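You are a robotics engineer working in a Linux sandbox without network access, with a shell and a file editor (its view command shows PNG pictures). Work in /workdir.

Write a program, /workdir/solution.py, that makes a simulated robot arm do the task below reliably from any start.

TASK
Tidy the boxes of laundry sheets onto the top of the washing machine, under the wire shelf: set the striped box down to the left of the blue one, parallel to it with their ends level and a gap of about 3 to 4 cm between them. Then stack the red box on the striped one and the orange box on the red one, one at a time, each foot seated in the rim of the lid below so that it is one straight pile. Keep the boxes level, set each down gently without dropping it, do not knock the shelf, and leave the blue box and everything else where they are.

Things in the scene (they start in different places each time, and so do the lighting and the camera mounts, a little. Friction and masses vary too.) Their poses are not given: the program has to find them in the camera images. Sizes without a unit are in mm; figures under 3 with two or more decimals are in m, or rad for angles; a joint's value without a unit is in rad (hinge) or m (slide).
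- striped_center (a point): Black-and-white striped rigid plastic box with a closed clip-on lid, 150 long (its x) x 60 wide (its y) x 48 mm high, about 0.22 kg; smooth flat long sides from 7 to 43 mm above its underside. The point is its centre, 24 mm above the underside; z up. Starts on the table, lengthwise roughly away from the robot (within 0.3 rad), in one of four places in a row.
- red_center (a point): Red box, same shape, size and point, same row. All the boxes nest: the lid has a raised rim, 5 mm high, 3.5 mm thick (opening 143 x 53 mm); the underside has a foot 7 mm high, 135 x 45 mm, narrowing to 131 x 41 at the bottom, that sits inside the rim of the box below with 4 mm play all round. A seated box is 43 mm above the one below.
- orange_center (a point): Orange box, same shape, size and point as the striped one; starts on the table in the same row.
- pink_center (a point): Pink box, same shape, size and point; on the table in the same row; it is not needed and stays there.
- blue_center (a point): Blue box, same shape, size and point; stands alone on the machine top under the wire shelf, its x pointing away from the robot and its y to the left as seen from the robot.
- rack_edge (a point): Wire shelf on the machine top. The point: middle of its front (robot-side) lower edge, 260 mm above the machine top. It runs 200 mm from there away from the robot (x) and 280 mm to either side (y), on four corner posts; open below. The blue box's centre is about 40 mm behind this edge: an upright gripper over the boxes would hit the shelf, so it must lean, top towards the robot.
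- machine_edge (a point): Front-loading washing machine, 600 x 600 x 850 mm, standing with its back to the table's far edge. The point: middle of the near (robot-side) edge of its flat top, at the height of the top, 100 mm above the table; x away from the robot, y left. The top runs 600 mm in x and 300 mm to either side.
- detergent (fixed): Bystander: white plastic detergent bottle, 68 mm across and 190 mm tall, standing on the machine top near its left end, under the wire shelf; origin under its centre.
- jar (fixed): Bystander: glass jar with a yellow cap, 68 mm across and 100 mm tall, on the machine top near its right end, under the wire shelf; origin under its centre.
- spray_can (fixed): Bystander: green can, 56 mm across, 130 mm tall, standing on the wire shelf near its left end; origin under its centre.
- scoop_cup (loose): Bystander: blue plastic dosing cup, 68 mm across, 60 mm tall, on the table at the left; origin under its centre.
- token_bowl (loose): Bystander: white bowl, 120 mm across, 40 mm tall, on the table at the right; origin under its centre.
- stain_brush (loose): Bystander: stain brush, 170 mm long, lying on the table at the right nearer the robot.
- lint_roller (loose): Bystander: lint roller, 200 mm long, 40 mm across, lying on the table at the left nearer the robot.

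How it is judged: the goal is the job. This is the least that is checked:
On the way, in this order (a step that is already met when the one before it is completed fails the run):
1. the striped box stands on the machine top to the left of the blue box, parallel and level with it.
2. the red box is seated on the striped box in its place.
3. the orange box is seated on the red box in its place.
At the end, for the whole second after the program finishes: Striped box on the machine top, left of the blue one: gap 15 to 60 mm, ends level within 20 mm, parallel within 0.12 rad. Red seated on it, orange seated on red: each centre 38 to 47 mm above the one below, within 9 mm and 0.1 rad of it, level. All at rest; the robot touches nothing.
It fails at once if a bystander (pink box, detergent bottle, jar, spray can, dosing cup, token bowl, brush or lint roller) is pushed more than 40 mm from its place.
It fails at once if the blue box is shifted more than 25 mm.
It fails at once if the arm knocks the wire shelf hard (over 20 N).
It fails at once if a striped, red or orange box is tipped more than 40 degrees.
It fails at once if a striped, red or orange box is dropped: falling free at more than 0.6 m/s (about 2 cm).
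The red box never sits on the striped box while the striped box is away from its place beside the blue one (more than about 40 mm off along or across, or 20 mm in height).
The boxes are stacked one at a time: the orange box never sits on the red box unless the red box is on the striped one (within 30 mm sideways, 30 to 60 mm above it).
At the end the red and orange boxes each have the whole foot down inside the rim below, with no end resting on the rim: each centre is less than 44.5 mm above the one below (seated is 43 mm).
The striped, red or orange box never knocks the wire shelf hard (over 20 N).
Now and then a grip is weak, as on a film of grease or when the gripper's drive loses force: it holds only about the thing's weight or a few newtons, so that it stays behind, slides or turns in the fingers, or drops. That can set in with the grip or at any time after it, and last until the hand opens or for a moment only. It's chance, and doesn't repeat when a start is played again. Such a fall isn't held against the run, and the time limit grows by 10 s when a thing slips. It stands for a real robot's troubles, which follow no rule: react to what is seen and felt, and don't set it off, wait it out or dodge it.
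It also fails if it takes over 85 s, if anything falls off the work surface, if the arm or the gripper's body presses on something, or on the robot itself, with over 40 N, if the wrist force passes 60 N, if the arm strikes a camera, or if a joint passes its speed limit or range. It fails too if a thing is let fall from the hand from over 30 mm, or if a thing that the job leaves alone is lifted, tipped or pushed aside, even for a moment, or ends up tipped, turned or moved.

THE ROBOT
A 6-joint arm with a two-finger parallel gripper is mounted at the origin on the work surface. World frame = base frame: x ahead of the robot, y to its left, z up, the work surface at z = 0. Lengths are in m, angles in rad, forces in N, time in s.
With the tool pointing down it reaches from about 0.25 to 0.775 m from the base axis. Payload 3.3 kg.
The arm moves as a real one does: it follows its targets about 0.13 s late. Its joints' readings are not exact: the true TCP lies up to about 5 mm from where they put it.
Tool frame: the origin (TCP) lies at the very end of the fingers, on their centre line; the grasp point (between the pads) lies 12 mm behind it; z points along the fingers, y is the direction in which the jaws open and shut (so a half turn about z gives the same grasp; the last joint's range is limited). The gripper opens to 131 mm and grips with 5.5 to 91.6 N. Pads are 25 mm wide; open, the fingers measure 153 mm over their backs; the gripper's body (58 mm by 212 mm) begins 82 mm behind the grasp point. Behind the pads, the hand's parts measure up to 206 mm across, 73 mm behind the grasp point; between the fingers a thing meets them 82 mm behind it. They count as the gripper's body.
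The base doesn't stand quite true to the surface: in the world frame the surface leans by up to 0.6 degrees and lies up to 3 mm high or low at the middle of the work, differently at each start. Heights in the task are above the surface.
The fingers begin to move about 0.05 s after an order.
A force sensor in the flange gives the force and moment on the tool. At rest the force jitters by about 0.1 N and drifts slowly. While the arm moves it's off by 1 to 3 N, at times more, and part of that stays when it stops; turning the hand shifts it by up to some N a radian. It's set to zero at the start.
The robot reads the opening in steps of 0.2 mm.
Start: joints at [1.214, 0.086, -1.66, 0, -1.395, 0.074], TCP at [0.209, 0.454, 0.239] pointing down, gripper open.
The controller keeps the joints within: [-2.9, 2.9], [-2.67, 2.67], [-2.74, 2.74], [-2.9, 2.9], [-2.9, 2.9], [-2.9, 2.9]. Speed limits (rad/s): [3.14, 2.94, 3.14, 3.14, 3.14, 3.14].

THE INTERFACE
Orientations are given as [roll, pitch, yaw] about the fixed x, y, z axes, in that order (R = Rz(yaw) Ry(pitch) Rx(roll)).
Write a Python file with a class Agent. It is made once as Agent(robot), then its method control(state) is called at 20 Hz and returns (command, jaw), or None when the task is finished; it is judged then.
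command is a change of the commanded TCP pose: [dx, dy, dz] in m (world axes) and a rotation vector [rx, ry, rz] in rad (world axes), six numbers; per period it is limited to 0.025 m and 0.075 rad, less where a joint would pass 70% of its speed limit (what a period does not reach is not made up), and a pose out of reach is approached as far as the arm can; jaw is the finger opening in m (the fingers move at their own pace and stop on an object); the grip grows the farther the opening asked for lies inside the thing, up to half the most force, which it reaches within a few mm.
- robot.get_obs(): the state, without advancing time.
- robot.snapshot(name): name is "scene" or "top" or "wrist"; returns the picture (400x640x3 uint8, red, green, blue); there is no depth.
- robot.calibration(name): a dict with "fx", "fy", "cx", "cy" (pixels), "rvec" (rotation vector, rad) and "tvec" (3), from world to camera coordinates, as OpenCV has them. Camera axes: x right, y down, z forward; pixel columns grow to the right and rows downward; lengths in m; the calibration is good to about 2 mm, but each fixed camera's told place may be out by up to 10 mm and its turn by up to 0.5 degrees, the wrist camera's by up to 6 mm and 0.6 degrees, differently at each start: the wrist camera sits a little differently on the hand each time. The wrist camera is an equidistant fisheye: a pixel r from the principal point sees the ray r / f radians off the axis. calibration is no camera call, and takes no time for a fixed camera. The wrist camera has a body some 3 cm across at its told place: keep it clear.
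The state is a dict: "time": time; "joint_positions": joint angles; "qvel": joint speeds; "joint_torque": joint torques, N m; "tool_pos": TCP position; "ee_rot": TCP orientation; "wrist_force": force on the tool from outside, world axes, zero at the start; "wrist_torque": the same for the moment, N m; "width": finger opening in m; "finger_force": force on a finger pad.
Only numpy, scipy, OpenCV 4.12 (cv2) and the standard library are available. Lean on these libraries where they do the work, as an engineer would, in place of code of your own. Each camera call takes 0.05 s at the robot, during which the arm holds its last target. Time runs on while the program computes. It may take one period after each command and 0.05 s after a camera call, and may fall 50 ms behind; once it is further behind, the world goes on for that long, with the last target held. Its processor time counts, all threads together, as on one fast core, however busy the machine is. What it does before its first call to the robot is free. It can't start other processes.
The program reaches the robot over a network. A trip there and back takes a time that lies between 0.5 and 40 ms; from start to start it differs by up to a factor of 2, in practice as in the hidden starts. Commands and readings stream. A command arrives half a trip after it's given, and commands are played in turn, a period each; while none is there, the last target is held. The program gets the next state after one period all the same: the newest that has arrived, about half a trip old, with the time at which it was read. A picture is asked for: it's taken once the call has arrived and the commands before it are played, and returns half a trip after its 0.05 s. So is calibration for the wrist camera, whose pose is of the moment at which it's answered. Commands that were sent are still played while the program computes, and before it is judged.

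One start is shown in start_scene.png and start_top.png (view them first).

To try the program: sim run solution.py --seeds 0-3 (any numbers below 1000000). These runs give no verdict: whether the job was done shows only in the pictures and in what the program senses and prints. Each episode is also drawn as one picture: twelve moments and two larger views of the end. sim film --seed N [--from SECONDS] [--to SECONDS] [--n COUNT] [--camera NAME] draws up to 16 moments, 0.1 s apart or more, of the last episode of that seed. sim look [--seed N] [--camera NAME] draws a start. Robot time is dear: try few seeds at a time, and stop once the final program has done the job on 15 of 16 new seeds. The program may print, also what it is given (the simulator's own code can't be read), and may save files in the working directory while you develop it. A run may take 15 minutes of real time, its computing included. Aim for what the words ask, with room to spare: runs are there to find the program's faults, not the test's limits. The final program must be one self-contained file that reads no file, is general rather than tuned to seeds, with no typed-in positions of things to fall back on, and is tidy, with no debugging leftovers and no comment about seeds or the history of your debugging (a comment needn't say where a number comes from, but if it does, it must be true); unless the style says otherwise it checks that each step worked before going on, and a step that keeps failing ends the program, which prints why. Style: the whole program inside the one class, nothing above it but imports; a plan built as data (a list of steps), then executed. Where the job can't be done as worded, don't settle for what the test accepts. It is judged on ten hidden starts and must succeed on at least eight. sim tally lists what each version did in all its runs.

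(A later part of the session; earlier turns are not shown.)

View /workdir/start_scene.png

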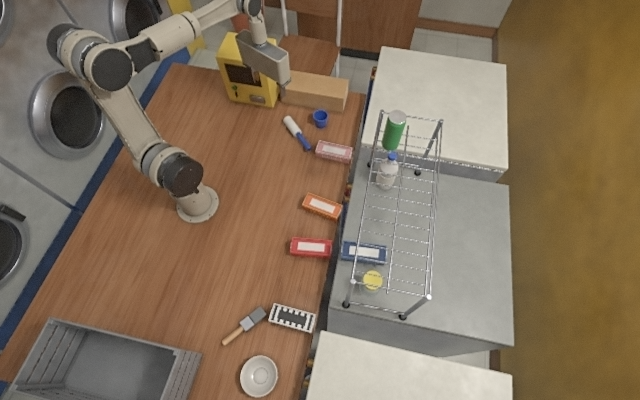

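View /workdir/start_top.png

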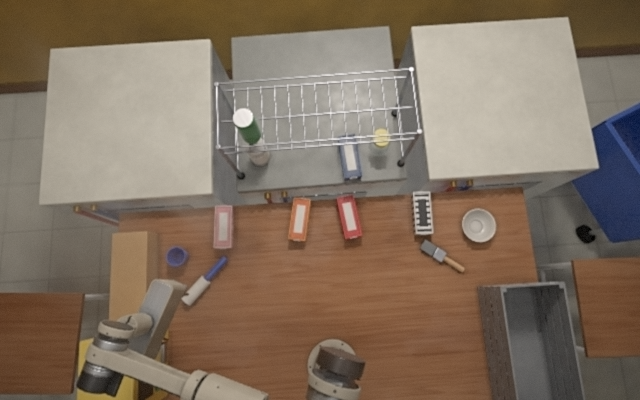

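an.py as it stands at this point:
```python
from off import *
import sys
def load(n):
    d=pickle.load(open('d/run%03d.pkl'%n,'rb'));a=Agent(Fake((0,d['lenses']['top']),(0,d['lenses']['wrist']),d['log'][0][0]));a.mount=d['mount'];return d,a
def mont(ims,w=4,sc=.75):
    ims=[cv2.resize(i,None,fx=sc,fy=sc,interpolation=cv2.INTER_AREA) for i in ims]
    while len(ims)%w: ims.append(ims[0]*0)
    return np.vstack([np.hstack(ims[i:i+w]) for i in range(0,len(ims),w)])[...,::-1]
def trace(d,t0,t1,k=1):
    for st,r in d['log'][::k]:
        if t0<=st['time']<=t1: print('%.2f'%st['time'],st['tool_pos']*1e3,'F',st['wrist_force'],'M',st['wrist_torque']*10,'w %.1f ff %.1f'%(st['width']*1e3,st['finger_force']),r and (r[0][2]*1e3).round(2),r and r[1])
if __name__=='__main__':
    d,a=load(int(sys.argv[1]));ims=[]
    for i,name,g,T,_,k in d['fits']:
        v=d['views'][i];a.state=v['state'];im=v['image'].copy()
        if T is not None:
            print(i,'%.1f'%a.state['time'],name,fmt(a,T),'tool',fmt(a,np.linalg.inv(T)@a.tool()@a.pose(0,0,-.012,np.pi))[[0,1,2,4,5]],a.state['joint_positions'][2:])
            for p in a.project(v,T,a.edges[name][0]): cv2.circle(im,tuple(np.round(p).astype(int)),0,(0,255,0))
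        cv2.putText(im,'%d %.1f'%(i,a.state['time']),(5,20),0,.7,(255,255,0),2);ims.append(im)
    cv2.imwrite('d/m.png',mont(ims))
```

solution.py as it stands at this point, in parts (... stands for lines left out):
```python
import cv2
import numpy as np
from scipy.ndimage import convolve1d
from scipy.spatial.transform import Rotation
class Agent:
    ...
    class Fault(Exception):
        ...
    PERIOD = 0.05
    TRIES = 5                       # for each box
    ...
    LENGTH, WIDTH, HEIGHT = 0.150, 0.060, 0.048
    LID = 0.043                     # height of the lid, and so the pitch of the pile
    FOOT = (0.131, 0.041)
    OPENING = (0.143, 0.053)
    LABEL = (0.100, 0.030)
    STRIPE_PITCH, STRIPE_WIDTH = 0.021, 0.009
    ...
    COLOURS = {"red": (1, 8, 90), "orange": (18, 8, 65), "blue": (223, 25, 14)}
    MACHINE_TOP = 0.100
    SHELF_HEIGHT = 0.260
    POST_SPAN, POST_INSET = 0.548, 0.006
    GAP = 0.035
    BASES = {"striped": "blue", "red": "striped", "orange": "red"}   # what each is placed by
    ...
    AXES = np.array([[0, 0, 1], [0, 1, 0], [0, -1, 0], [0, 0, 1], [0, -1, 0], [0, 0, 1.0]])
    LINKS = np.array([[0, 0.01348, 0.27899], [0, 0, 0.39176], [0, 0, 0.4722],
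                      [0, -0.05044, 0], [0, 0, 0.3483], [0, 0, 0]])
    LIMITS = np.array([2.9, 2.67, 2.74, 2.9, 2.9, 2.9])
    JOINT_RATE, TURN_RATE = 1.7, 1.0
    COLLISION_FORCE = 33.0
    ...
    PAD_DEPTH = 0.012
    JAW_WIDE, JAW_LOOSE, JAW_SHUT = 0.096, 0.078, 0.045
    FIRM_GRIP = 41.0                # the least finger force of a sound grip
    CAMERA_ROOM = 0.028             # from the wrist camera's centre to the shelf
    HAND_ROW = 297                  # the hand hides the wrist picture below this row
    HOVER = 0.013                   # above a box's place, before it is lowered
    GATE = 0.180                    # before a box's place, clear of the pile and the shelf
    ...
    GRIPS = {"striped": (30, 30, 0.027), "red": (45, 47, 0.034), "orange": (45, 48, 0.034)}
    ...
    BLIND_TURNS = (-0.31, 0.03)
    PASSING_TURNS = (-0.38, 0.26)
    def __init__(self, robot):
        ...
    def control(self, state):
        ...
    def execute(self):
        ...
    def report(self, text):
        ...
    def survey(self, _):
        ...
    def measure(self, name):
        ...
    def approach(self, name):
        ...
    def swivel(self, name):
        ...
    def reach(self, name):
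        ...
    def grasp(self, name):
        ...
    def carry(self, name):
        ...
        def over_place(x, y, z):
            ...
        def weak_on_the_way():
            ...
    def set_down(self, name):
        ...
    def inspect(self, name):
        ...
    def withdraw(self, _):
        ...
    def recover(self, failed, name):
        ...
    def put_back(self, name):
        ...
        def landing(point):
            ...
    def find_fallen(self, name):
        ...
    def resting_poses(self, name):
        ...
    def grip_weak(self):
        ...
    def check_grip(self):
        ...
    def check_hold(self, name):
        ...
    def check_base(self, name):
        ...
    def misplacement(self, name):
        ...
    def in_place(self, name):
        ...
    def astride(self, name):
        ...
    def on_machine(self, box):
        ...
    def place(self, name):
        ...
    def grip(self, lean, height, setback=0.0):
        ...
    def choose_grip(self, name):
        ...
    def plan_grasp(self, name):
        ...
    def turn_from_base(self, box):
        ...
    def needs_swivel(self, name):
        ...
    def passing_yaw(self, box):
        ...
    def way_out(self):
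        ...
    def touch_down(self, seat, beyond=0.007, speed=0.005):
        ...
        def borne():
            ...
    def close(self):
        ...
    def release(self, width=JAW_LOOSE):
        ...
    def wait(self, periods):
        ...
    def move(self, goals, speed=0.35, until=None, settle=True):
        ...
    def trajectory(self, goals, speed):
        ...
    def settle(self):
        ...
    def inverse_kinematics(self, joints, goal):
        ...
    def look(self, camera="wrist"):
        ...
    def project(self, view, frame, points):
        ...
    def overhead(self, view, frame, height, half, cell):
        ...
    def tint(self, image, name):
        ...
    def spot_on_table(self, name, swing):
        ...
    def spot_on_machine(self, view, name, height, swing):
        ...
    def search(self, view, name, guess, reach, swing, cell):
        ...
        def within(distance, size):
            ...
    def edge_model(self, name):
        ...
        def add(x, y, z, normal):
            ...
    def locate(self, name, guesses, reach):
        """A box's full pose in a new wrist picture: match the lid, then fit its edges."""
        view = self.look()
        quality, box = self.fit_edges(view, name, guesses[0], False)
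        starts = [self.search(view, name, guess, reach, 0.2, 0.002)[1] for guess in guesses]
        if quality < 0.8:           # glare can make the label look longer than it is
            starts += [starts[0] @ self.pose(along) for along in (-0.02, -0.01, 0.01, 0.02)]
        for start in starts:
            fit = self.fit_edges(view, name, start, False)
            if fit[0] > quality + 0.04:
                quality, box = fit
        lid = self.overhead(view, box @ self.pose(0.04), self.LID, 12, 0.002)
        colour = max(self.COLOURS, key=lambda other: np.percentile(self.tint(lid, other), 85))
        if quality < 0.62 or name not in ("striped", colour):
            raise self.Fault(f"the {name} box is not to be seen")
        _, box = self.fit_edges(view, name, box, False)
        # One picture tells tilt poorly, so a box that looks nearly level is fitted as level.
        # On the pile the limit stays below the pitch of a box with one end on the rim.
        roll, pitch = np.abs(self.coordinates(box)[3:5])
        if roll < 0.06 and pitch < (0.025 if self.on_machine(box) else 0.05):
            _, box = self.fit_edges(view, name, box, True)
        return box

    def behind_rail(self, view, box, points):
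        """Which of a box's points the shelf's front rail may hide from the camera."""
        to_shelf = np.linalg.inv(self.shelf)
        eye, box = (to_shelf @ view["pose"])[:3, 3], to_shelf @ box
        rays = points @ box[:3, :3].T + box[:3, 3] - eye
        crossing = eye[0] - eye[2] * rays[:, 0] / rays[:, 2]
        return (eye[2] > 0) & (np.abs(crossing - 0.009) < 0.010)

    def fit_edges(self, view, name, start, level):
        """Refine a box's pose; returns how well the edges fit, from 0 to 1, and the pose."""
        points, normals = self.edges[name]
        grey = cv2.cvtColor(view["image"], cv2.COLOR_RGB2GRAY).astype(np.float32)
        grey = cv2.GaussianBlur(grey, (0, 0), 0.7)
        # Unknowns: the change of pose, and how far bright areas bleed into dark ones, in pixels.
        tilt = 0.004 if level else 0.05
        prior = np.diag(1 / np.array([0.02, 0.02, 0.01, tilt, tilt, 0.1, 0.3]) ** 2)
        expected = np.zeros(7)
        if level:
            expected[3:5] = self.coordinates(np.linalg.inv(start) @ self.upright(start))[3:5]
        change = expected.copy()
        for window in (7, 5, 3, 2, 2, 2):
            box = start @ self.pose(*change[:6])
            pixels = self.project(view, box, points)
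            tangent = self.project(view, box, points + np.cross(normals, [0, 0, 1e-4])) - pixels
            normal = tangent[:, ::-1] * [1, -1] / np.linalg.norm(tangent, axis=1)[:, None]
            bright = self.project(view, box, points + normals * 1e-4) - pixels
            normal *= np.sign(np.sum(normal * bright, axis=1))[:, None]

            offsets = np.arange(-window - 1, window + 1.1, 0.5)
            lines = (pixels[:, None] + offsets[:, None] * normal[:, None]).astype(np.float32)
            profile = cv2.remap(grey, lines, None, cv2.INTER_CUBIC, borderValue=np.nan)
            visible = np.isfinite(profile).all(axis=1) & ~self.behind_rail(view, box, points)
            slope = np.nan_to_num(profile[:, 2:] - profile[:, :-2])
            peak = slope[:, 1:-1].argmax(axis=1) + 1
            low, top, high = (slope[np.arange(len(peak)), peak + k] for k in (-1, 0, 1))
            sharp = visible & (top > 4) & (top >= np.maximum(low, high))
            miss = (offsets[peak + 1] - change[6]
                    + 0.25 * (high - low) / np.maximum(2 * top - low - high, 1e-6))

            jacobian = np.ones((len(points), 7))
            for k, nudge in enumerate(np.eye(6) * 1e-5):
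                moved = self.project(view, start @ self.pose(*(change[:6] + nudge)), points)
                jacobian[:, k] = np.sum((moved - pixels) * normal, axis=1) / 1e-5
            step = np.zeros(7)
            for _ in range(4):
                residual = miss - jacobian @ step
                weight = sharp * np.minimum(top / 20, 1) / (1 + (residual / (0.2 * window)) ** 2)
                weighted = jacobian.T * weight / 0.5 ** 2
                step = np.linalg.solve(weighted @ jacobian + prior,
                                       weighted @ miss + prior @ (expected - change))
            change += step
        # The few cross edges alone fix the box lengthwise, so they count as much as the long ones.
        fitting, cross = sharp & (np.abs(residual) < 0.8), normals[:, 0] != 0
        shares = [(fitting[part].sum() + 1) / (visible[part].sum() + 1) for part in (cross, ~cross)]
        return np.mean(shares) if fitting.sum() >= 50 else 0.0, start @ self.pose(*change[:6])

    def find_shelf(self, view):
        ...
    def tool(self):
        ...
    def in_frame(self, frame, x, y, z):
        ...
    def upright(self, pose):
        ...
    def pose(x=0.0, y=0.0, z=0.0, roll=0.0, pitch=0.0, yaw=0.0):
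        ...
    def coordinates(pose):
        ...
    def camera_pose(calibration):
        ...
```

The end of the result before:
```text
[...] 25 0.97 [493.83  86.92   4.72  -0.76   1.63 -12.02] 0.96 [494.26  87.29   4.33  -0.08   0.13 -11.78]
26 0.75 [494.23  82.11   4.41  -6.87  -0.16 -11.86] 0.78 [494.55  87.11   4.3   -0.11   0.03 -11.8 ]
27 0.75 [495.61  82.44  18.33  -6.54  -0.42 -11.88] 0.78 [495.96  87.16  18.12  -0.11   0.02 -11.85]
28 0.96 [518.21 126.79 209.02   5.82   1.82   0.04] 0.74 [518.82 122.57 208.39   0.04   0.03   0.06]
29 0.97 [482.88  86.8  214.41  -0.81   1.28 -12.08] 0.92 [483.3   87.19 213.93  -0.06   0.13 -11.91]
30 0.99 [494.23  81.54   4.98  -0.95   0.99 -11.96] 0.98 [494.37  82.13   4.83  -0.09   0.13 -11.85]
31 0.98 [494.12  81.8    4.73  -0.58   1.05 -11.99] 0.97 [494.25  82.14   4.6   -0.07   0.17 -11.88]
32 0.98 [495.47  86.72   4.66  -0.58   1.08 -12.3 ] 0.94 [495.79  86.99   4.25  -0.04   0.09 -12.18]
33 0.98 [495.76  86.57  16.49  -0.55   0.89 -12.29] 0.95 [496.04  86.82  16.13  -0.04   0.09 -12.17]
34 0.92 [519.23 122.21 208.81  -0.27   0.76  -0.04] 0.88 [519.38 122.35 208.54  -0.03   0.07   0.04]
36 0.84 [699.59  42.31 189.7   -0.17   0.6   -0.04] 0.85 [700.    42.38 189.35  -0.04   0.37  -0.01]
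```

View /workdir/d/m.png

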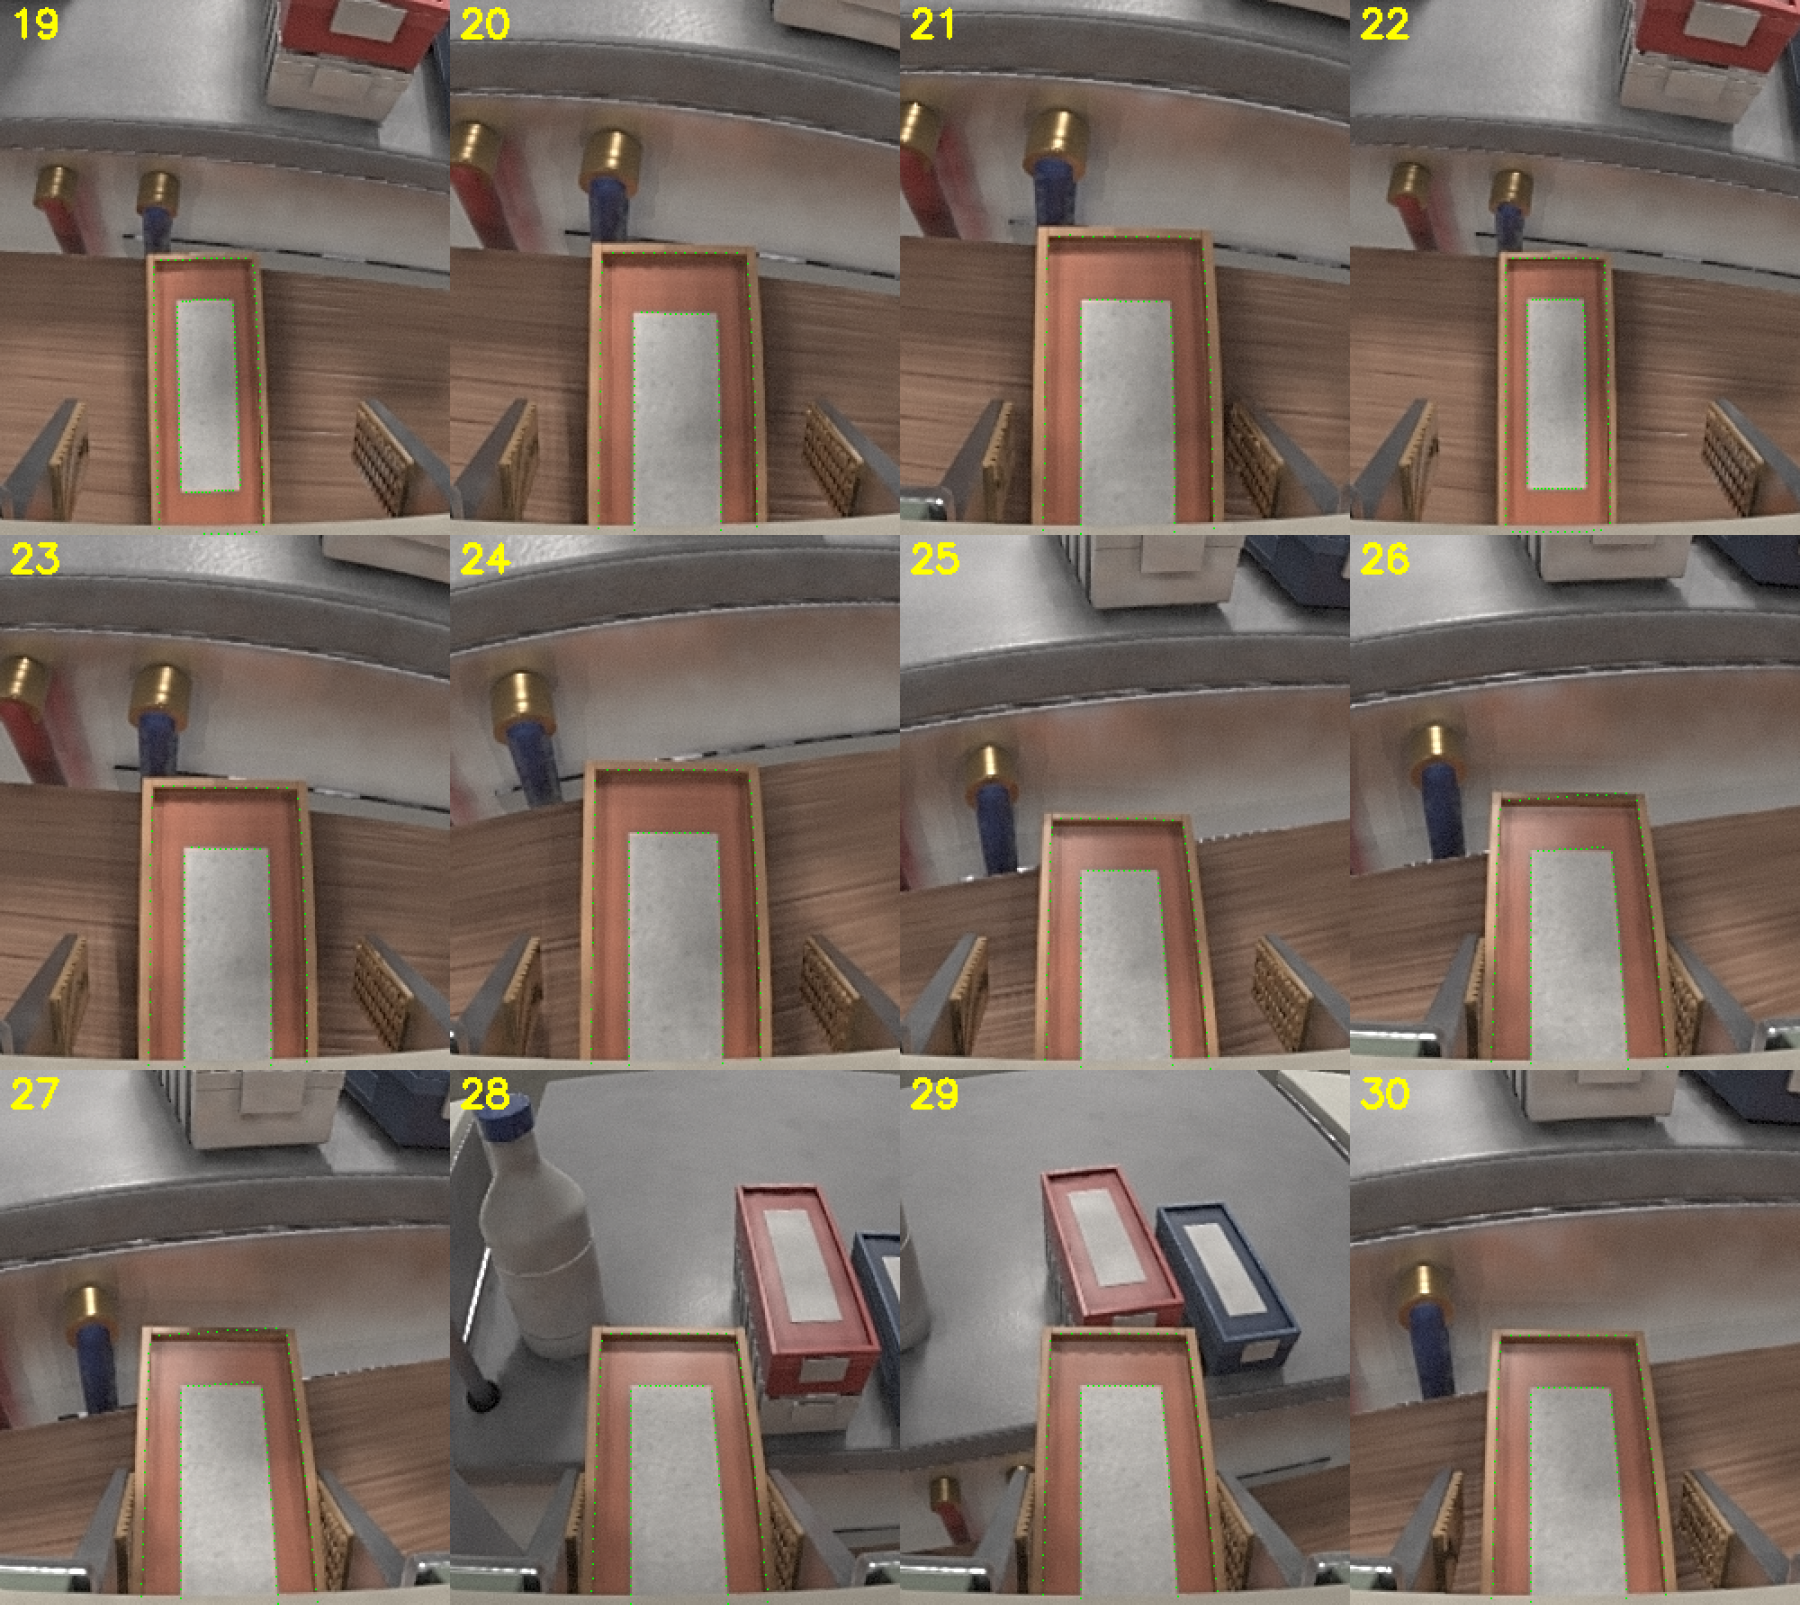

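```bash
cd /workdir; cat > t2.py <<'E'
from an import *
R=[];ch=0
for n in [0]+list(range(7,23)):
    d,a=load(n);a.shelf=d['shelf'];prev={}
    for i,name,g,T,ar,k in d['fits']:
        if n==0: g=[g]
        v=d['views'][i];a.look=lambda:v
        try: N=a.locate(name,g,ar[0])
        except a.Fault: N=None
        if (N is None)!=(T is None) or (N is not None and abs(fmt(a,np.linalg.inv(T)@N)[:3]).max()>2.5):
            if not(n==20 and N is not None): print(n,i,name,T is not None,N is not None, fmt(a,np.linalg.inv(T)@N) if N is not None and T is not None else '')
        if N is not None:
            q,B=a.fit_edges(v,name,N,False);R.append((n,i,q,*fmt(a,N)[3:5],*fmt(a,B)[3:5]))
R=np.array(R);print(len(R),'loose std',R[:,5:].std(0));print('unsnapped');print(R[abs(R[:,3:5]).max(1)>1]);print('low q');print(R[R[:,2].argsort()[:5]])
E
python3 - <<'E'
s=open('solution.py').read()
def rep(a,b):
    global s
    assert s.count(a)==1,a
    s=s.replace(a,b)
rep('''            sharp = visible & (top > 4) & (top >= np.maximum(low, high))
''','''            sharp = visible & (top > 4) & (top >= np.maximum(low, high))
            if window > 2:          # the rim's inner edge is easily mistaken for its outer one
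                sharp &= points[:, 2] < self.HEIGHT
''')
rep("for window in (7, 5, 3, 2, 2, 2):","for window in (7, 4, 2, 2, 2, 2):")
open('solution.py','w').write(s)
E
python3 t2.py
```

```text
14 23 red False True 
21 10 red True True [-21.29   0.04  -0.1    0.07   0.06  -0.04]
21 11 red True True [-21.29   0.04  -0.18   0.07   0.07  -0.07]
21 13 red True True [21.44  0.02  0.21 -0.02 -0.09  0.01]
21 23 orange True True [-21.38  -0.01  -0.39   0.05   0.21  -0.06]
21 24 orange True True [-21.41  -0.01  -0.31   0.03   0.25  -0.04]
21 25 orange True True [-20.48  -0.06  -0.36  -0.01   0.25  -0.05]
413 loose std [1.03 0.77]
unsnapped
[[10.   12.    0.95 -0.38  2.99 -0.34  3.04]
 [10.   13.    0.93 -0.28  3.02 -0.3   3.01]
 [13.   13.    0.9   0.11  2.79  0.14  2.78]
 [13.   14.    0.89  0.29  2.84  0.31  2.84]
 [13.   15.    1.   -0.14  2.64 -0.14  2.64]
 [13.   16.    1.   -0.2   3.56 -0.22  3.57]
 [13.   17.    0.95 -0.22  2.75 -0.22  2.79]
 [13.   18.    0.96 -0.04  3.27 -0.05  3.25]
 [13.   32.    0.9  -3.5   0.51 -3.56  0.49]
 [13.   34.    0.99 -3.77  0.39 -3.77  0.4 ]
 [13.   35.    1.   -4.51  0.   -4.81  0.01]
 [13.   36.    0.96 -3.68  1.6  -3.67  1.62]
 [13.   37.    0.96 -7.43  1.45 -8.5   1.55]
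 [21.   26.    1.    0.1   3.06  0.11  3.05]
 [21.   27.    0.99  0.39  2.99  0.44  3.01]
 [21.   28.    0.92  1.33  3.23  1.34  3.21]
 [21.   29.    0.95  0.7   3.25  0.66  3.25]
 [21.   30.    0.93  0.41  3.1   0.35  3.1 ]
 [22.   26.    0.75 -6.22 -0.24 -6.65 -0.21]
 [22.   27.    0.77 -6.48 -0.44 -6.6  -0.4 ]
 [22.   28.    0.95  5.8   1.83  5.84  1.81]]
low q
[[14.   23.    0.61 -0.    0.02  0.01  1.76]
 [21.   13.    0.66 -0.    0.04 -0.28  0.8 ]
 [22.   26.    0.75 -6.22 -0.24 -6.65 -0.21]
 [22.   27.    0.77 -6.48 -0.44 -6.6  -0.4 ]
 [ 8.   14.    0.8  -0.    0.01  0.    0.28]]
```

```bash
cd /workdir; python3 -c "
from an import *
d,a=load(22);a.shelf=d['shelf']
i,name,g,T,ar,k=[f for f in d['fits'] if f[0]==26][0];v=d['views'][26]
m=a.search(v,name,g[0],ar[0],.2,.002)[1]
for s in [g[0],m]+[m@a.pose(x) for x in(-.02,-.01,.01,.02)]:
    for lv in (False,True):
        q,B=a.fit_edges(v,name,s,lv);print(lv,round(q,2),fmt(a,B))
im=cv2.resize(v['image'][135:195,290:410],None,fx=10,fy=10,interpolation=cv2.INTER_CUBIC)
for p in a.project(v,a.fit_edges(v,name,g[0],True)[1],a.edges[name][0]): cv2.circle(im,tuple(((p+.5-[290,135])*10).astype(int)),3,(0,255,0))
cv2.imwrite('d/z.png',im[...,::-1])
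d,a=load(14);cv2.imwrite('d/m.png',d['views'][23]['image'][...,::-1]);print([fmt(a,f[2][0]) for f in d['fits'] if f[0]==23])"
```

View /workdir/d/z.png

```text
False 0.8 [494.4   84.23   4.11  -3.97  -0.25 -11.79]
True 0.77 [494.57  87.1    4.25  -0.11   0.03 -11.8 ]
False 0.8 [494.4   84.25   4.12  -3.96  -0.21 -11.81]
True 0.77 [494.58  87.09   4.24  -0.11   0.03 -11.8 ]
False 0.54 [482.09  85.25   4.42  -6.08   0.13 -11.84]
True 0.53 [482.18  89.77   4.69  -0.07  -0.03 -11.68]
False 0.8 [494.4   84.23   4.11  -3.97  -0.27 -11.8 ]
True 0.77 [494.59  87.09   4.22  -0.11   0.03 -11.81]
False 0.62 [514.98  80.38   4.04  -3.35   0.17 -11.87]
True 0.65 [515.04  82.88   4.38  -0.06  -0.01 -11.8 ]
False 0.63 [514.98  80.38   4.05  -3.35   0.16 -11.87]
True 0.66 [515.05  82.87   4.37  -0.06  -0.01 -11.8 ]
[array([ 455.96, -298.24,    0.  ,    0.  ,    0.  ,    4.5 ])]
```

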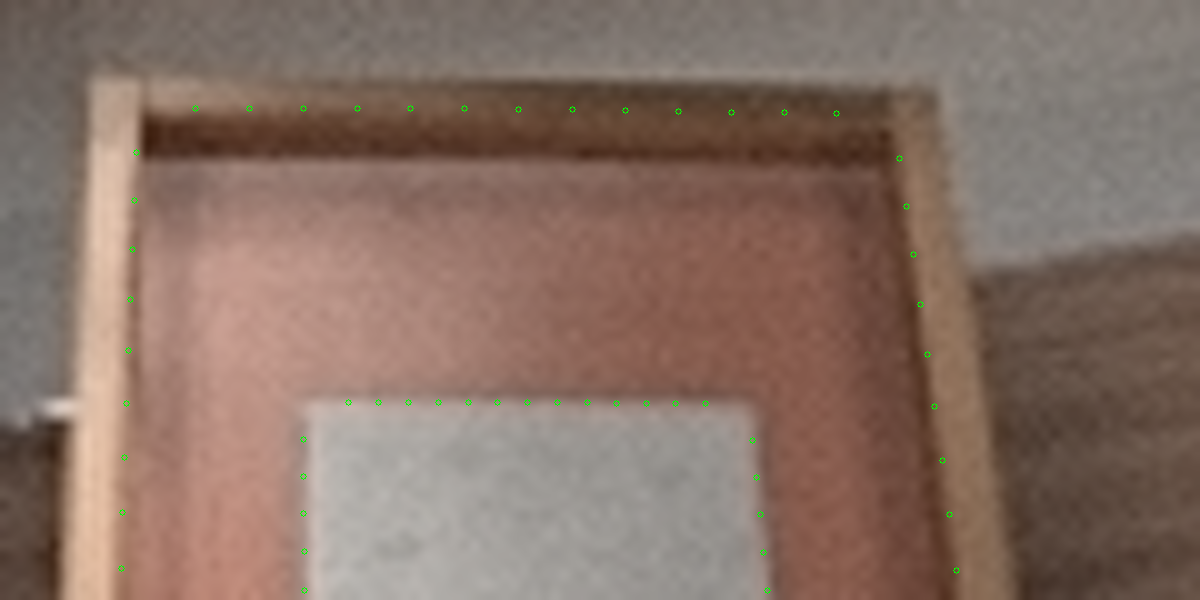

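```bash
cd /workdir; python3 - <<'E'
s=open('solution.py').read()
def rep(a,b):
    global s
    assert s.count(a)==1,a
    s=s.replace(a,b)
i,j=s.index("        _, box = self.fit_edges(view, name, box, False)\n"),s.index("    def behind_rail")
s=s[:i]+'''        # One picture tells tilt poorly, roll above all, so a doubtful box is taken as level.
        # On the pile the limit stays below the pitch of a box with one end on the rim.
        quality, box = self.fit_edges(view, name, box, False)
        level_quality, level_box = self.fit_edges(view, name, box, True)
        roll, pitch = np.abs(self.coordinates(box)[3:5])
        rolled = roll > 0.06 and quality > level_quality + 0.08
        pitched = pitch > (0.025 if self.on_machine(box) else 0.05)
        return box if rolled or pitched else level_box

'''+s[j:]
rep("quality < 0.62","quality < 0.68")
rep("(7, 4, 2, 2, 2, 2)","(7, 4, 2, 1.5, 1.5, 1.5)")
open('solution.py','w').write(s)
E
python3 t2.py
```

```text
13 35 orange True True [-1.86  3.23  1.22  4.25 -0.18  0.  ]
21 10 red True True [-21.25   0.03  -0.18   0.07   0.03  -0.04]
21 11 red True True [-21.24   0.02  -0.24   0.06   0.05  -0.07]
21 13 red True False 
21 23 orange True True [-21.31  -0.02  -0.48   0.06   0.19  -0.07]
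21 24 orange True True [-21.36  -0.02  -0.38   0.04   0.22  -0.05]
21 25 orange True True [-20.38  -0.05  -0.35  -0.     0.19  -0.03]
22 27 orange True True [-0.44  4.76  0.04  6.56  0.43  0.06]
411 loose std [0.93 0.78]
unsnapped
[[10.   12.    0.94 -0.38  3.09 -0.36  3.14]
 [10.   13.    0.93 -0.26  3.2  -0.27  3.21]
 [13.   13.    0.9   0.05  2.71  0.08  2.71]
 [13.   14.    0.89  0.38  2.84  0.38  2.83]
 [13.   15.    0.97  0.04  2.65  0.08  2.66]
 [13.   16.    1.   -0.25  3.63 -0.25  3.63]
 [13.   17.    0.95 -0.22  2.8  -0.22  2.78]
 [13.   18.    0.96 -0.08  3.3  -0.08  3.29]
 [13.   36.    0.96 -3.44  1.55 -3.36  1.57]
 [13.   37.    0.96 -7.05  1.6  -8.04  1.63]
 [21.   26.    0.97  0.27  2.78  0.34  2.78]
 [21.   27.    0.92  0.23  2.72  0.25  2.72]
 [21.   28.    0.92  1.5   3.17  1.52  3.19]
 [21.   29.    0.95  0.66  3.22  0.67  3.2 ]
 [21.   30.    0.93  0.42  3.13  0.27  3.2 ]
 [22.   26.    0.75 -4.21 -0.19 -6.21 -0.12]
 [22.   28.    0.94  5.93  1.72  5.97  1.76]]
low q
[[22.   26.    0.75 -4.21 -0.19 -6.21 -0.12]
 [22.   35.    0.78  0.01 -0.12 -0.17 -1.23]
 [ 8.   14.    0.79  0.   -0.01  0.03 -0.12]
 [ 9.   19.    0.8  -0.02 -0.14 -0.64 -0.37]
 [21.    9.    0.81 -0.02 -0.   -1.36  2.23]]
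```

```bash
cd /workdir; python3 - <<'E'
s=open('solution.py').read()
i,j=s.index("        # One picture tells"),s.index("    def behind_rail")
s=s[:i]+'''        # One picture tells tilt poorly, roll above all, so a doubtful box is fitted as level.
        # On the pile the limits stay below the tilt of a box that is caught on the rim.
        quality, box = self.fit_edges(view, name, box, False)
        limits = (0.045, 0.025) if self.on_machine(box) else (0.06, 0.05)
        rolled, pitched = np.abs(self.coordinates(box)[3:5]) > limits
        if pitched or (rolled and quality > 0.85):
            return box
        return self.fit_edges(view, name, box, True)[1]

'''+s[j:]
open('solution.py','w').write(s)
E
python3 t2.py; sim run solution.py --seeds 300-307 | grep -v printed
```

```text
21 10 red True True [-21.25   0.03  -0.18   0.07   0.03  -0.04]
21 11 red True True [-21.24   0.02  -0.24   0.06   0.05  -0.07]
21 13 red True False 
21 23 orange True True [-21.31  -0.02  -0.48   0.06   0.19  -0.07]
21 24 orange True True [-21.36  -0.02  -0.38   0.04   0.22  -0.05]
21 25 orange True True [-20.38  -0.05  -0.35  -0.     0.19  -0.03]
22 26 orange True True [-0.52  4.76  0.16  6.56  0.23  0.03]
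22 27 orange True True [-0.44  4.76  0.04  6.56  0.43  0.06]
411 loose std [0.95 0.78]
unsnapped
[[ 9.    1.    0.92 -2.64 -0.69 -2.68 -0.68]
 [10.   12.    0.94 -0.38  3.09 -0.36  3.14]
 [10.   13.    0.93 -0.26  3.2  -0.27  3.21]
 [13.   13.    0.9   0.05  2.71  0.08  2.71]
 [13.   14.    0.89  0.38  2.84  0.38  2.83]
 [13.   15.    0.97  0.04  2.65  0.08  2.66]
 [13.   16.    1.   -0.25  3.63 -0.25  3.63]
 [13.   17.    0.95 -0.22  2.8  -0.22  2.78]
 [13.   18.    0.96 -0.08  3.3  -0.08  3.29]
 [13.   30.    0.87 -3.46  0.55 -3.57  0.55]
 [13.   31.    0.87 -3.45  0.27 -3.44  0.27]
 [13.   32.    0.88 -3.54  0.36 -3.77  0.4 ]
 [13.   33.    0.9  -3.4   0.52 -3.42  0.5 ]
 [13.   34.    0.97 -4.16  0.31 -4.19  0.31]
 [13.   35.    1.   -4.4   0.13 -4.71  0.14]
 [13.   36.    0.96 -3.44  1.55 -3.36  1.57]
 [13.   37.    0.96 -7.05  1.6  -8.04  1.63]
 [21.   26.    0.97  0.27  2.78  0.34  2.78]
 [21.   27.    0.92  0.23  2.72  0.25  2.72]
 [21.   28.    0.92  1.5   3.17  1.52  3.19]
 [21.   29.    0.95  0.66  3.22  0.67  3.2 ]
 [21.   30.    0.93  0.42  3.13  0.27  3.2 ]
 [22.   28.    0.94  5.93  1.72  5.97  1.76]]
low q
[[22.   35.    0.78  0.01 -0.12 -0.17 -1.23]
 [ 8.   14.    0.79  0.   -0.01  0.03 -0.12]
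 [ 9.   19.    0.8  -0.02 -0.14 -0.64 -0.37]
 [21.    9.    0.81 -0.02 -0.   -1.36  2.23]
 [21.   24.    0.81  0.01  0.07 -0.03  1.75]]
seed 300: ran (55.81 s, 1.36 s of it while the program computed)
  peaks (forces smoothed over 0.04 s; joint_speed as a share of its limit): {'wrist_N': 13.21, 'joint_speed': 0.55}
     17.4 s  striped is in place to [ 1.  -1.1 -0.9] mm, [ 0.   0.  -0.1] deg
     33.7 s  red is in place to [ 0.2 -0.1  0.5] mm, [ 0.  -0.   0.2] deg
     39.7 s  grasp orange: the box slipped in the fingers
     53.4 s  orange is in place to [ 0.2  0.2 -0.2] mm, [ 0.  -0.1  0.1] deg
     54.5 s  done: the pile stands beside the blue box
seed 301: ran (53.41 s, 0.69 s of it while the program computed)
  peaks (forces smoothed over 0.04 s; joint_speed as a share of its limit): {'wrist_N': 5.69, 'joint_speed': 0.56}
     17.6 s  striped is in place to [ 1.9  0.3 -0.7] mm, [0.1 0.2 0. ] deg
     35.9 s  red is in place to [0.9 0.3 0.1] mm, [0.  0.3 0. ] deg
     51.0 s  orange is in place to [1.  0.3 0.2] mm, [-0.   0.2 -0. ] deg
     52.1 s  done: the pile stands beside the blue box
seed 302: ran (53.76 s, 0.75 s of it while the program computed)
  peaks (forces smoothed over 0.04 s; joint_speed as a share of its limit): {'wrist_N': 9.83, 'joint_speed': 0.56}
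     17.9 s  striped is in place to [ 1.7 -0.7 -0.5] mm, [ 0.  0. -0.] deg
     36.0 s  red is in place to [-0.1  0.5  0.2] mm, [0.  0.  0.1] deg
     51.4 s  orange is in place to [-0.3  0.3 -0.5] mm, [-0.  -0.   0.1] deg
     52.5 s  done: the pile stands beside the blue box
seed 303: ran (51.93 s, 0.62 s of it while the program computed)
  peaks (forces smoothed over 0.04 s; joint_speed as a share of its limit): {'wrist_N': 11.8, 'joint_speed': 0.56}
     16.6 s  striped is in place to [ 0.7 -0.3  0.4] mm, [-0. -0. -0.] deg
     31.3 s  red is in place to [ 0.6  0.4 -0.3] mm, [-0.   0.1  0.1] deg
     49.8 s  orange is in place to [ 1.   0.5 -0.2] mm, [-0.   0.1 -0. ] deg
     50.6 s  done: the pile stands beside the blue box
seed 304: ran (57.27 s, 0.9 s of it while the program computed)
  peaks (forces smoothed over 0.04 s; joint_speed as a share of its limit): {'wrist_N': 5.95, 'joint_speed': 0.56}
     18.0 s  striped is in place to [ 1.  -0.5  1.1] mm, [ 0.   0.1 -0.2] deg
     32.0 s  red is in place to [ 0.5 -0.1  0.3] mm, [-0.   0.2 -0.1] deg
     41.5 s  grasp orange: the grip is weak
     54.8 s  orange is in place to [0.8 0.3 0.2] mm, [-0.  -0.1 -0.1] deg
     56.0 s  done: the pile stands beside the blue box
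seed 305: ran (48.33 s, 0.25 s of it while the program computed)
  peaks (forces smoothed over 0.04 s; joint_speed as a share of its limit): {'wrist_N': 11.44, 'joint_speed': 0.55}
     16.1 s  striped is in place to [ 1.4 -0.2  1.6] mm, [ 0.2  0.1 -0.1] deg
     31.1 s  red is in place to [0.4 0.8 0.5] mm, [0.  0.1 0.1] deg
     46.0 s  orange is in place to [ 0.4  0.7 -0.8] mm, [0.  0.1 0. ] deg
     47.0 s  done: the pile stands beside the blue box
seed 306: ran (52.34 s, 0.67 s of it while the program computed)
  peaks (forces smoothed over 0.04 s; joint_speed as a share of its limit): {'wrist_N': 4.42, 'joint_speed': 0.55}
     16.0 s  striped is in place to [ 1.7 -0.9 -0. ] mm, [ 0.1  0.1 -0.1] deg
     31.1 s  red is in place to [ 0.8 -0.4  0.2] mm, [ 0.   0.  -0.1] deg
     50.0 s  orange is in place to [ 0.7 -0.6 -0.4] mm, [-0.   0.  -0.1] deg
     51.0 s  done: the pile stands beside the blue box
seed 307: ran (54.45 s, 1.32 s of it while the program computed)
  peaks (forces smoothed over 0.04 s; joint_speed as a share of its limit): {'wrist_N': 5.98, 'joint_speed': 0.55}
     16.0 s  striped is in place to [1.  0.1 1.7] mm, [ 0.1  0.1 -0.1] deg
     31.3 s  red is in place to [0.7 0.5 0.1] mm, [ 0.   0.1 -0.1] deg
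     37.9 s  carry orange: the grip is weak
     52.1 s  orange is in place to [ 0.9  0.7 -0.4] mm, [-0. -0.  0.] deg
     53.1 s  done: the pile stands beside the blue box
seed 300 drawn, picture: /workdir/pics/film_59_300.png
seed 301 drawn, picture: /workdir/pics/film_59_301.png
seed 302 drawn, picture: /workdir/pics/film_59_302.png
seed 303 drawn, picture: /workdir/pics/film_59_303.png
seed 304 drawn, picture: /workdir/pics/film_59_304.png
seed 305 drawn, picture: /workdir/pics/film_59_305.png
seed 306 drawn, picture: /workdir/pics/film_59_306.png
seed 307 drawn, picture: /workdir/pics/film_59_307.png
8 run
```

```bash
cd /workdir; sim run solution.py --seeds 308-315 | grep -v -e printed -e drawn; python3 -c "
import cv2,glob,numpy as np
o=[]
for s in range(300,316):
    f=sorted(glob.glob(f'pics/film_*_{s}.png'))[-1];im=cv2.imread(f)[675:]
    t=np.hstack([im[60:290,200:420],cv2.resize(im[110:225,810:970],(230*160//115,230))]);cv2.putText(t,str(s),(5,20),0,.7,(0,255,255),2);o.append(t)
o+=[o[0]*0]*2
cv2.imwrite('d/m.png',np.vstack([np.hstack(o[i:i+3]) for i in range(0,18,3)]))"; sim tally | tail -25
```

View /workdir/d/m.png

```text
seed 308: ran (49.82 s, 0.17 s of it while the program computed)
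  peaks (forces smoothed over 0.04 s; joint_speed as a share of its limit): {'wrist_N': 9.6, 'joint_speed': 0.55}
     16.5 s  striped is in place to [-0.   0.2  1. ] mm, [ 0.1 -0.   0.1] deg
     32.2 s  red is in place to [ 0.7  0.9 -0.9] mm, [-0.  -0.1  0.2] deg
     47.4 s  orange is in place to [ 0.2  0.9 -0.7] mm, [-0.  -0.1  0.2] deg
     48.5 s  done: the pile stands beside the blue box
seed 309: ran (50.44 s, 0.96 s of it while the program computed)
  peaks (forces smoothed over 0.04 s; joint_speed as a share of its limit): {'wrist_N': 4.67, 'joint_speed': 0.55}
     18.5 s  striped is in place to [0.6 0.1 1.5] mm, [0.2 0.1 0.1] deg
     33.7 s  red is in place to [ 0.6 -0.4  1. ] mm, [-0.   0.2 -0.2] deg
     48.0 s  orange is in place to [ 1.3 -0.2 -0.1] mm, [-0.   0.1 -0.2] deg
     49.1 s  done: the pile stands beside the blue box
seed 310: ran (50.63 s, 0.28 s of it while the program computed)
  peaks (forces smoothed over 0.04 s; joint_speed as a share of its limit): {'wrist_N': 6.02, 'joint_speed': 0.55}
     18.1 s  striped is in place to [ 1.  -0.6 -0.6] mm, [-0.1  0.1  0.1] deg
     33.6 s  red is in place to [0.9 0.3 0.4] mm, [-0.   0.3  0.2] deg
     48.2 s  orange is in place to [ 0.7  0.2 -0.3] mm, [-0.  -0.1  0.1] deg
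     49.3 s  done: the pile stands beside the blue box
seed 311: ran (47.46 s, 0.34 s of it while the program computed)
  peaks (forces smoothed over 0.04 s; joint_speed as a share of its limit): {'wrist_N': 4.72, 'joint_speed': 0.55}
     16.9 s  striped is in place to [2.1 0.4 1.1] mm, [ 0.1 -0.2  0.1] deg
     29.7 s  red is in place to [ 0.4  0.4 -0.6] mm, [ 0. -0.  0.] deg
     45.2 s  orange is in place to [ 0.9  0.5 -0.2] mm, [ 0.  -0.1  0. ] deg
     46.1 s  done: the pile stands beside the blue box
seed 312: ran (50.35 s, 0.42 s of it while the program computed)
  peaks (forces smoothed over 0.04 s; joint_speed as a share of its limit): {'wrist_N': 15.82, 'joint_speed': 0.55}
     16.5 s  striped is in place to [ 1.3 -0.6 -1.5] mm, [-0.1 -0.   0. ] deg
     31.5 s  red is in place to [0.2 0.4 0.3] mm, [-0.1  0.1  0.1] deg
     47.9 s  orange is in place to [ 0.1  0.6 -0.2] mm, [-0.  -0.   0.3] deg
     49.0 s  done: the pile stands beside the blue box
seed 313: ran (60.76 s, 0.83 s of it while the program computed)
  peaks (forces smoothed over 0.04 s; joint_speed as a share of its limit): {'wrist_N': 5.25, 'joint_speed': 0.56}
     18.4 s  striped is in place to [-0.7  0.1  0.2] mm, [-0.  -0.1  0.1] deg
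     24.3 s  grasp red: the box slipped in the fingers
     38.7 s  red is in place to [ 0.5  0.9 -0.7] mm, [-0.   0.  -0.1] deg
     58.3 s  orange is in place to [ 0.2  0.6 -0.1] mm, [-0.   0.1 -0.2] deg
     59.5 s  done: the pile stands beside the blue box
seed 314: ran (49.65 s, 1.1 s of it while the program computed)
  peaks (forces smoothed over 0.04 s; joint_speed as a share of its limit): {'wrist_N': 8.6, 'joint_speed': 0.55}
     16.7 s  striped is in place to [-0.4 -0.1  0.4] mm, [ 0.  0. -0.] deg
     31.8 s  red is in place to [-0.   0.5 -0.7] mm, [ 0.  -0.1  0.1] deg
     47.3 s  orange is in place to [ 0.2  0.3 -0.8] mm, [0.  0.1 0.1] deg
     48.3 s  done: the pile stands beside the blue box
seed 315: ran (53.66 s, 1.21 s of it while the program computed)
  peaks (forces smoothed over 0.04 s; joint_speed as a share of its limit): {'wrist_N': 5.82, 'joint_speed': 0.56}
     17.6 s  striped is in place to [1.5 0.2 0.1] mm, [0.1 0.1 0.1] deg
     36.5 s  red is in place to [0.6 0.4 0.5] mm, [ 0.   0.1 -0. ] deg
     51.2 s  orange is in place to [ 0.7  0.3 -0.8] mm, [-0.   0.2 -0.1] deg
     52.4 s  done: the pile stands beside the blue box
8 run
versions 1-3: 10 runs
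version 4, dev.py: 1 runs, on seeds 0; peak wrist force 7 N, highest fall 0 mm, largest shift of a thing to be left alone 0 mm
version 5, dev.py: 6 runs, on seeds 1-6; peak wrist force 11 N, highest fall 0 mm, largest shift of a thing to be left alone 1 mm
version 6, dev.py: 6 runs, on seeds 10-15; peak wrist force 16 N, highest fall 0 mm, largest shift of a thing to be left alone 0 mm
version 7, dev1.py: 1 runs, on seeds 16; peak wrist force 10 N, highest fall 0 mm, largest shift of a thing to be left alone 0 mm
version 8, dev2.py: 2 runs, on seeds 13-14; peak wrist force 14 N, highest fall 133 mm, largest shift of a thing to be left alone 0 mm
version 9, solution.py: 8 runs, on seeds 100-107; peak wrist force 13 N, highest fall 0 mm, largest shift of a thing to be left alone 0 mm
version 10, dev.py: 2 runs, on seeds 102,105; peak wrist force 6 N, highest fall 0 mm, largest shift of a thing to be left alone 0 mm
version 11, dev.py: 4 runs, on seeds 102,105,205,207; peak wrist force 12 N, highest fall 0 mm, largest shift of a thing to be left alone 0 mm
version 12, solution.py: 8 runs, on seeds 200-207; peak wrist force 16 N, highest fall 0 mm, largest shift of a thing to be left alone 0 mm
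version 13, solution.py: 2 runs, on seeds 205,207; peak wrist force 12 N, highest fall 0 mm, largest shift of a thing to be left alone 0 mm
version 14, dev.py: 1 runs, on seeds 205; peak wrist force 12 N, highest fall 0 mm, largest shift of a thing to be left alone 0 mm
version 15, solution.py as it stands: 16 runs, on seeds 300-315; peak wrist force 16 N, highest fall 0 mm, largest shift of a thing to be left alone 0 mm
```

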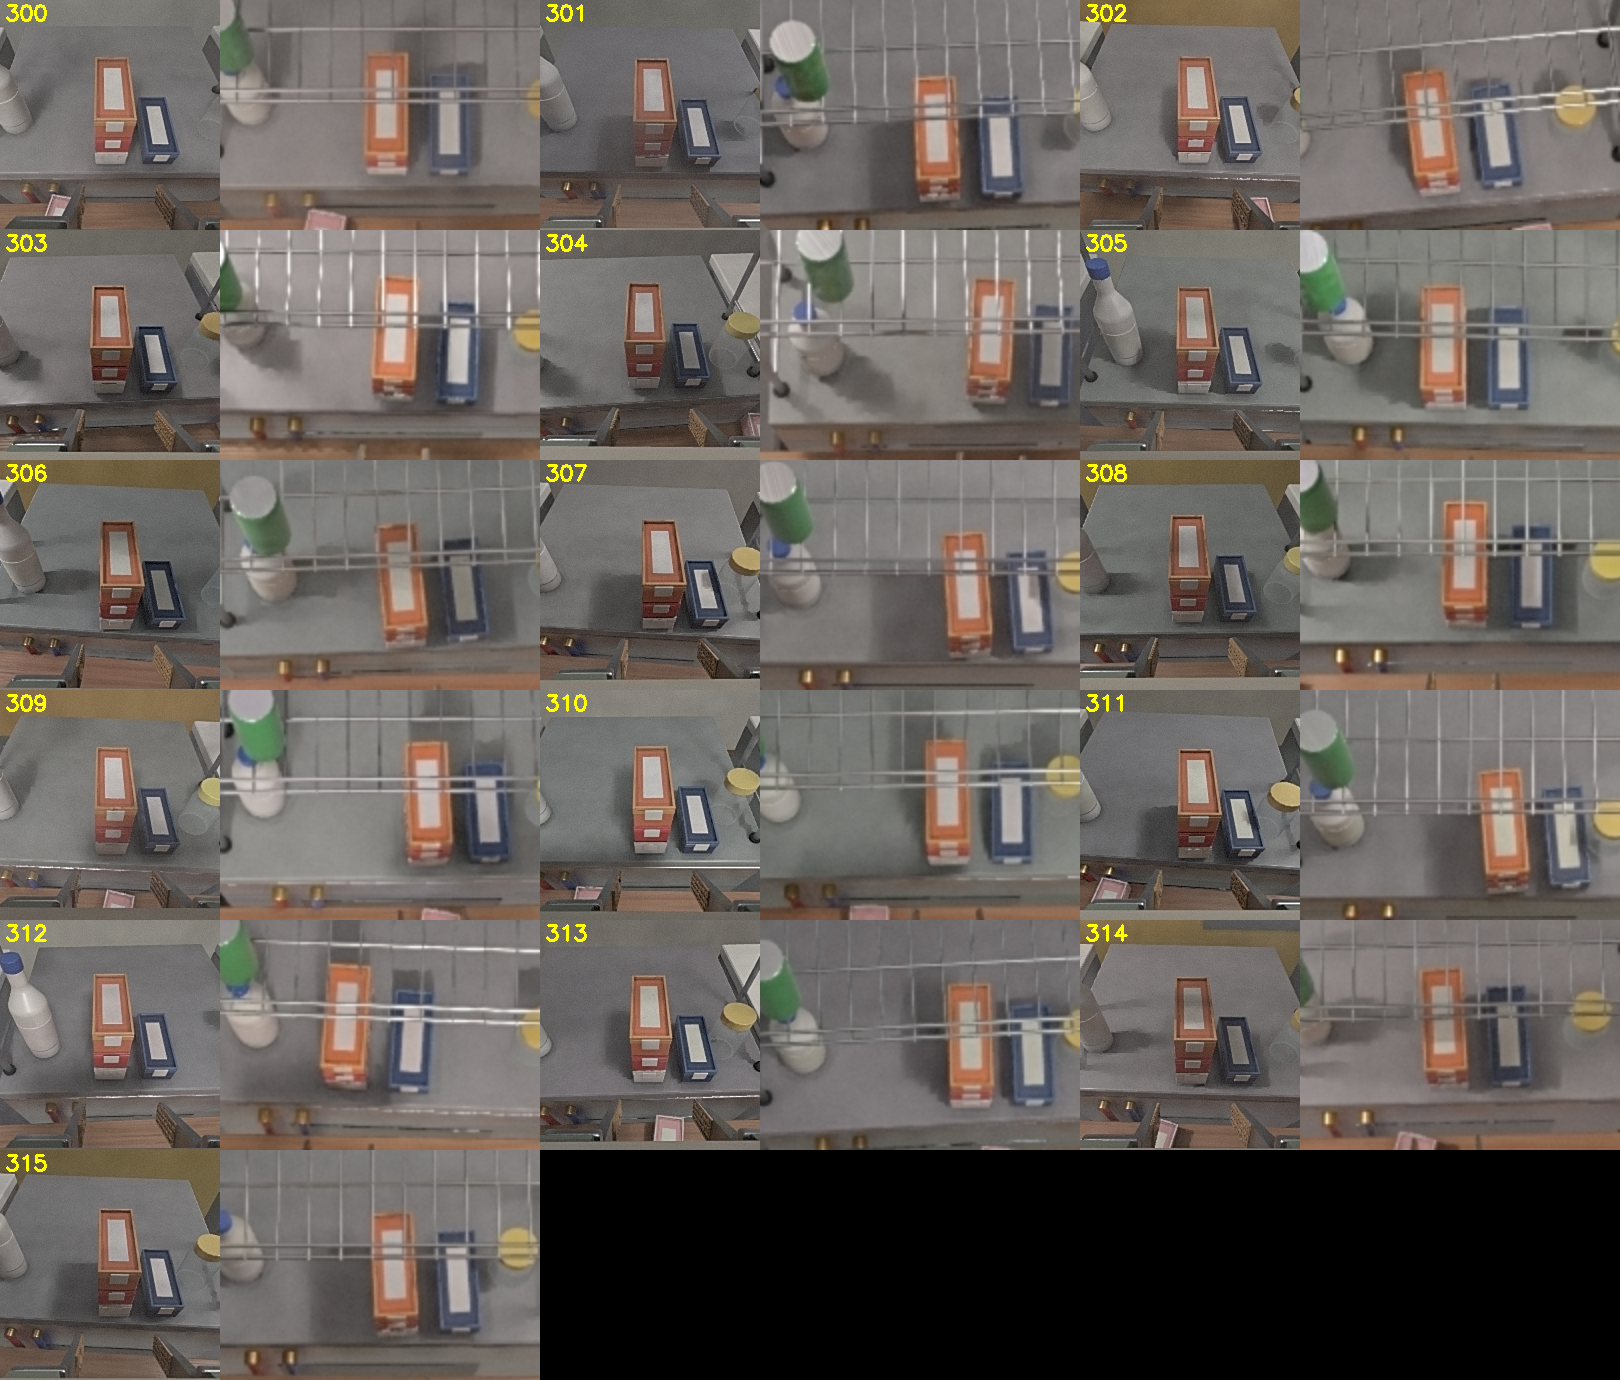

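```bash
cd /workdir; grep -nE "seed|pickle|open\(|imwrite|debug|self\.(score|quality|dark)\b" solution.py; grep -nE "^[^ ]" solution.py; grep -n "print(" solution.py; rm -rf __pycache__ dev*.py inj*.txt wrap.txt probe.py t.py t2.py kt.py kin.py ik.py ik2.py rect.py bot.py an.py off.py d; ls
```

```text
1:import cv2
2:import numpy as np
3:from scipy.ndimage import convolve1d
4:from scipy.spatial.transform import Rotation
7:class Agent:
116:        print(f"{self.state['time']:5.1f} s  {text}")
pics
solution.py
start_scene.png
start_top.png
```

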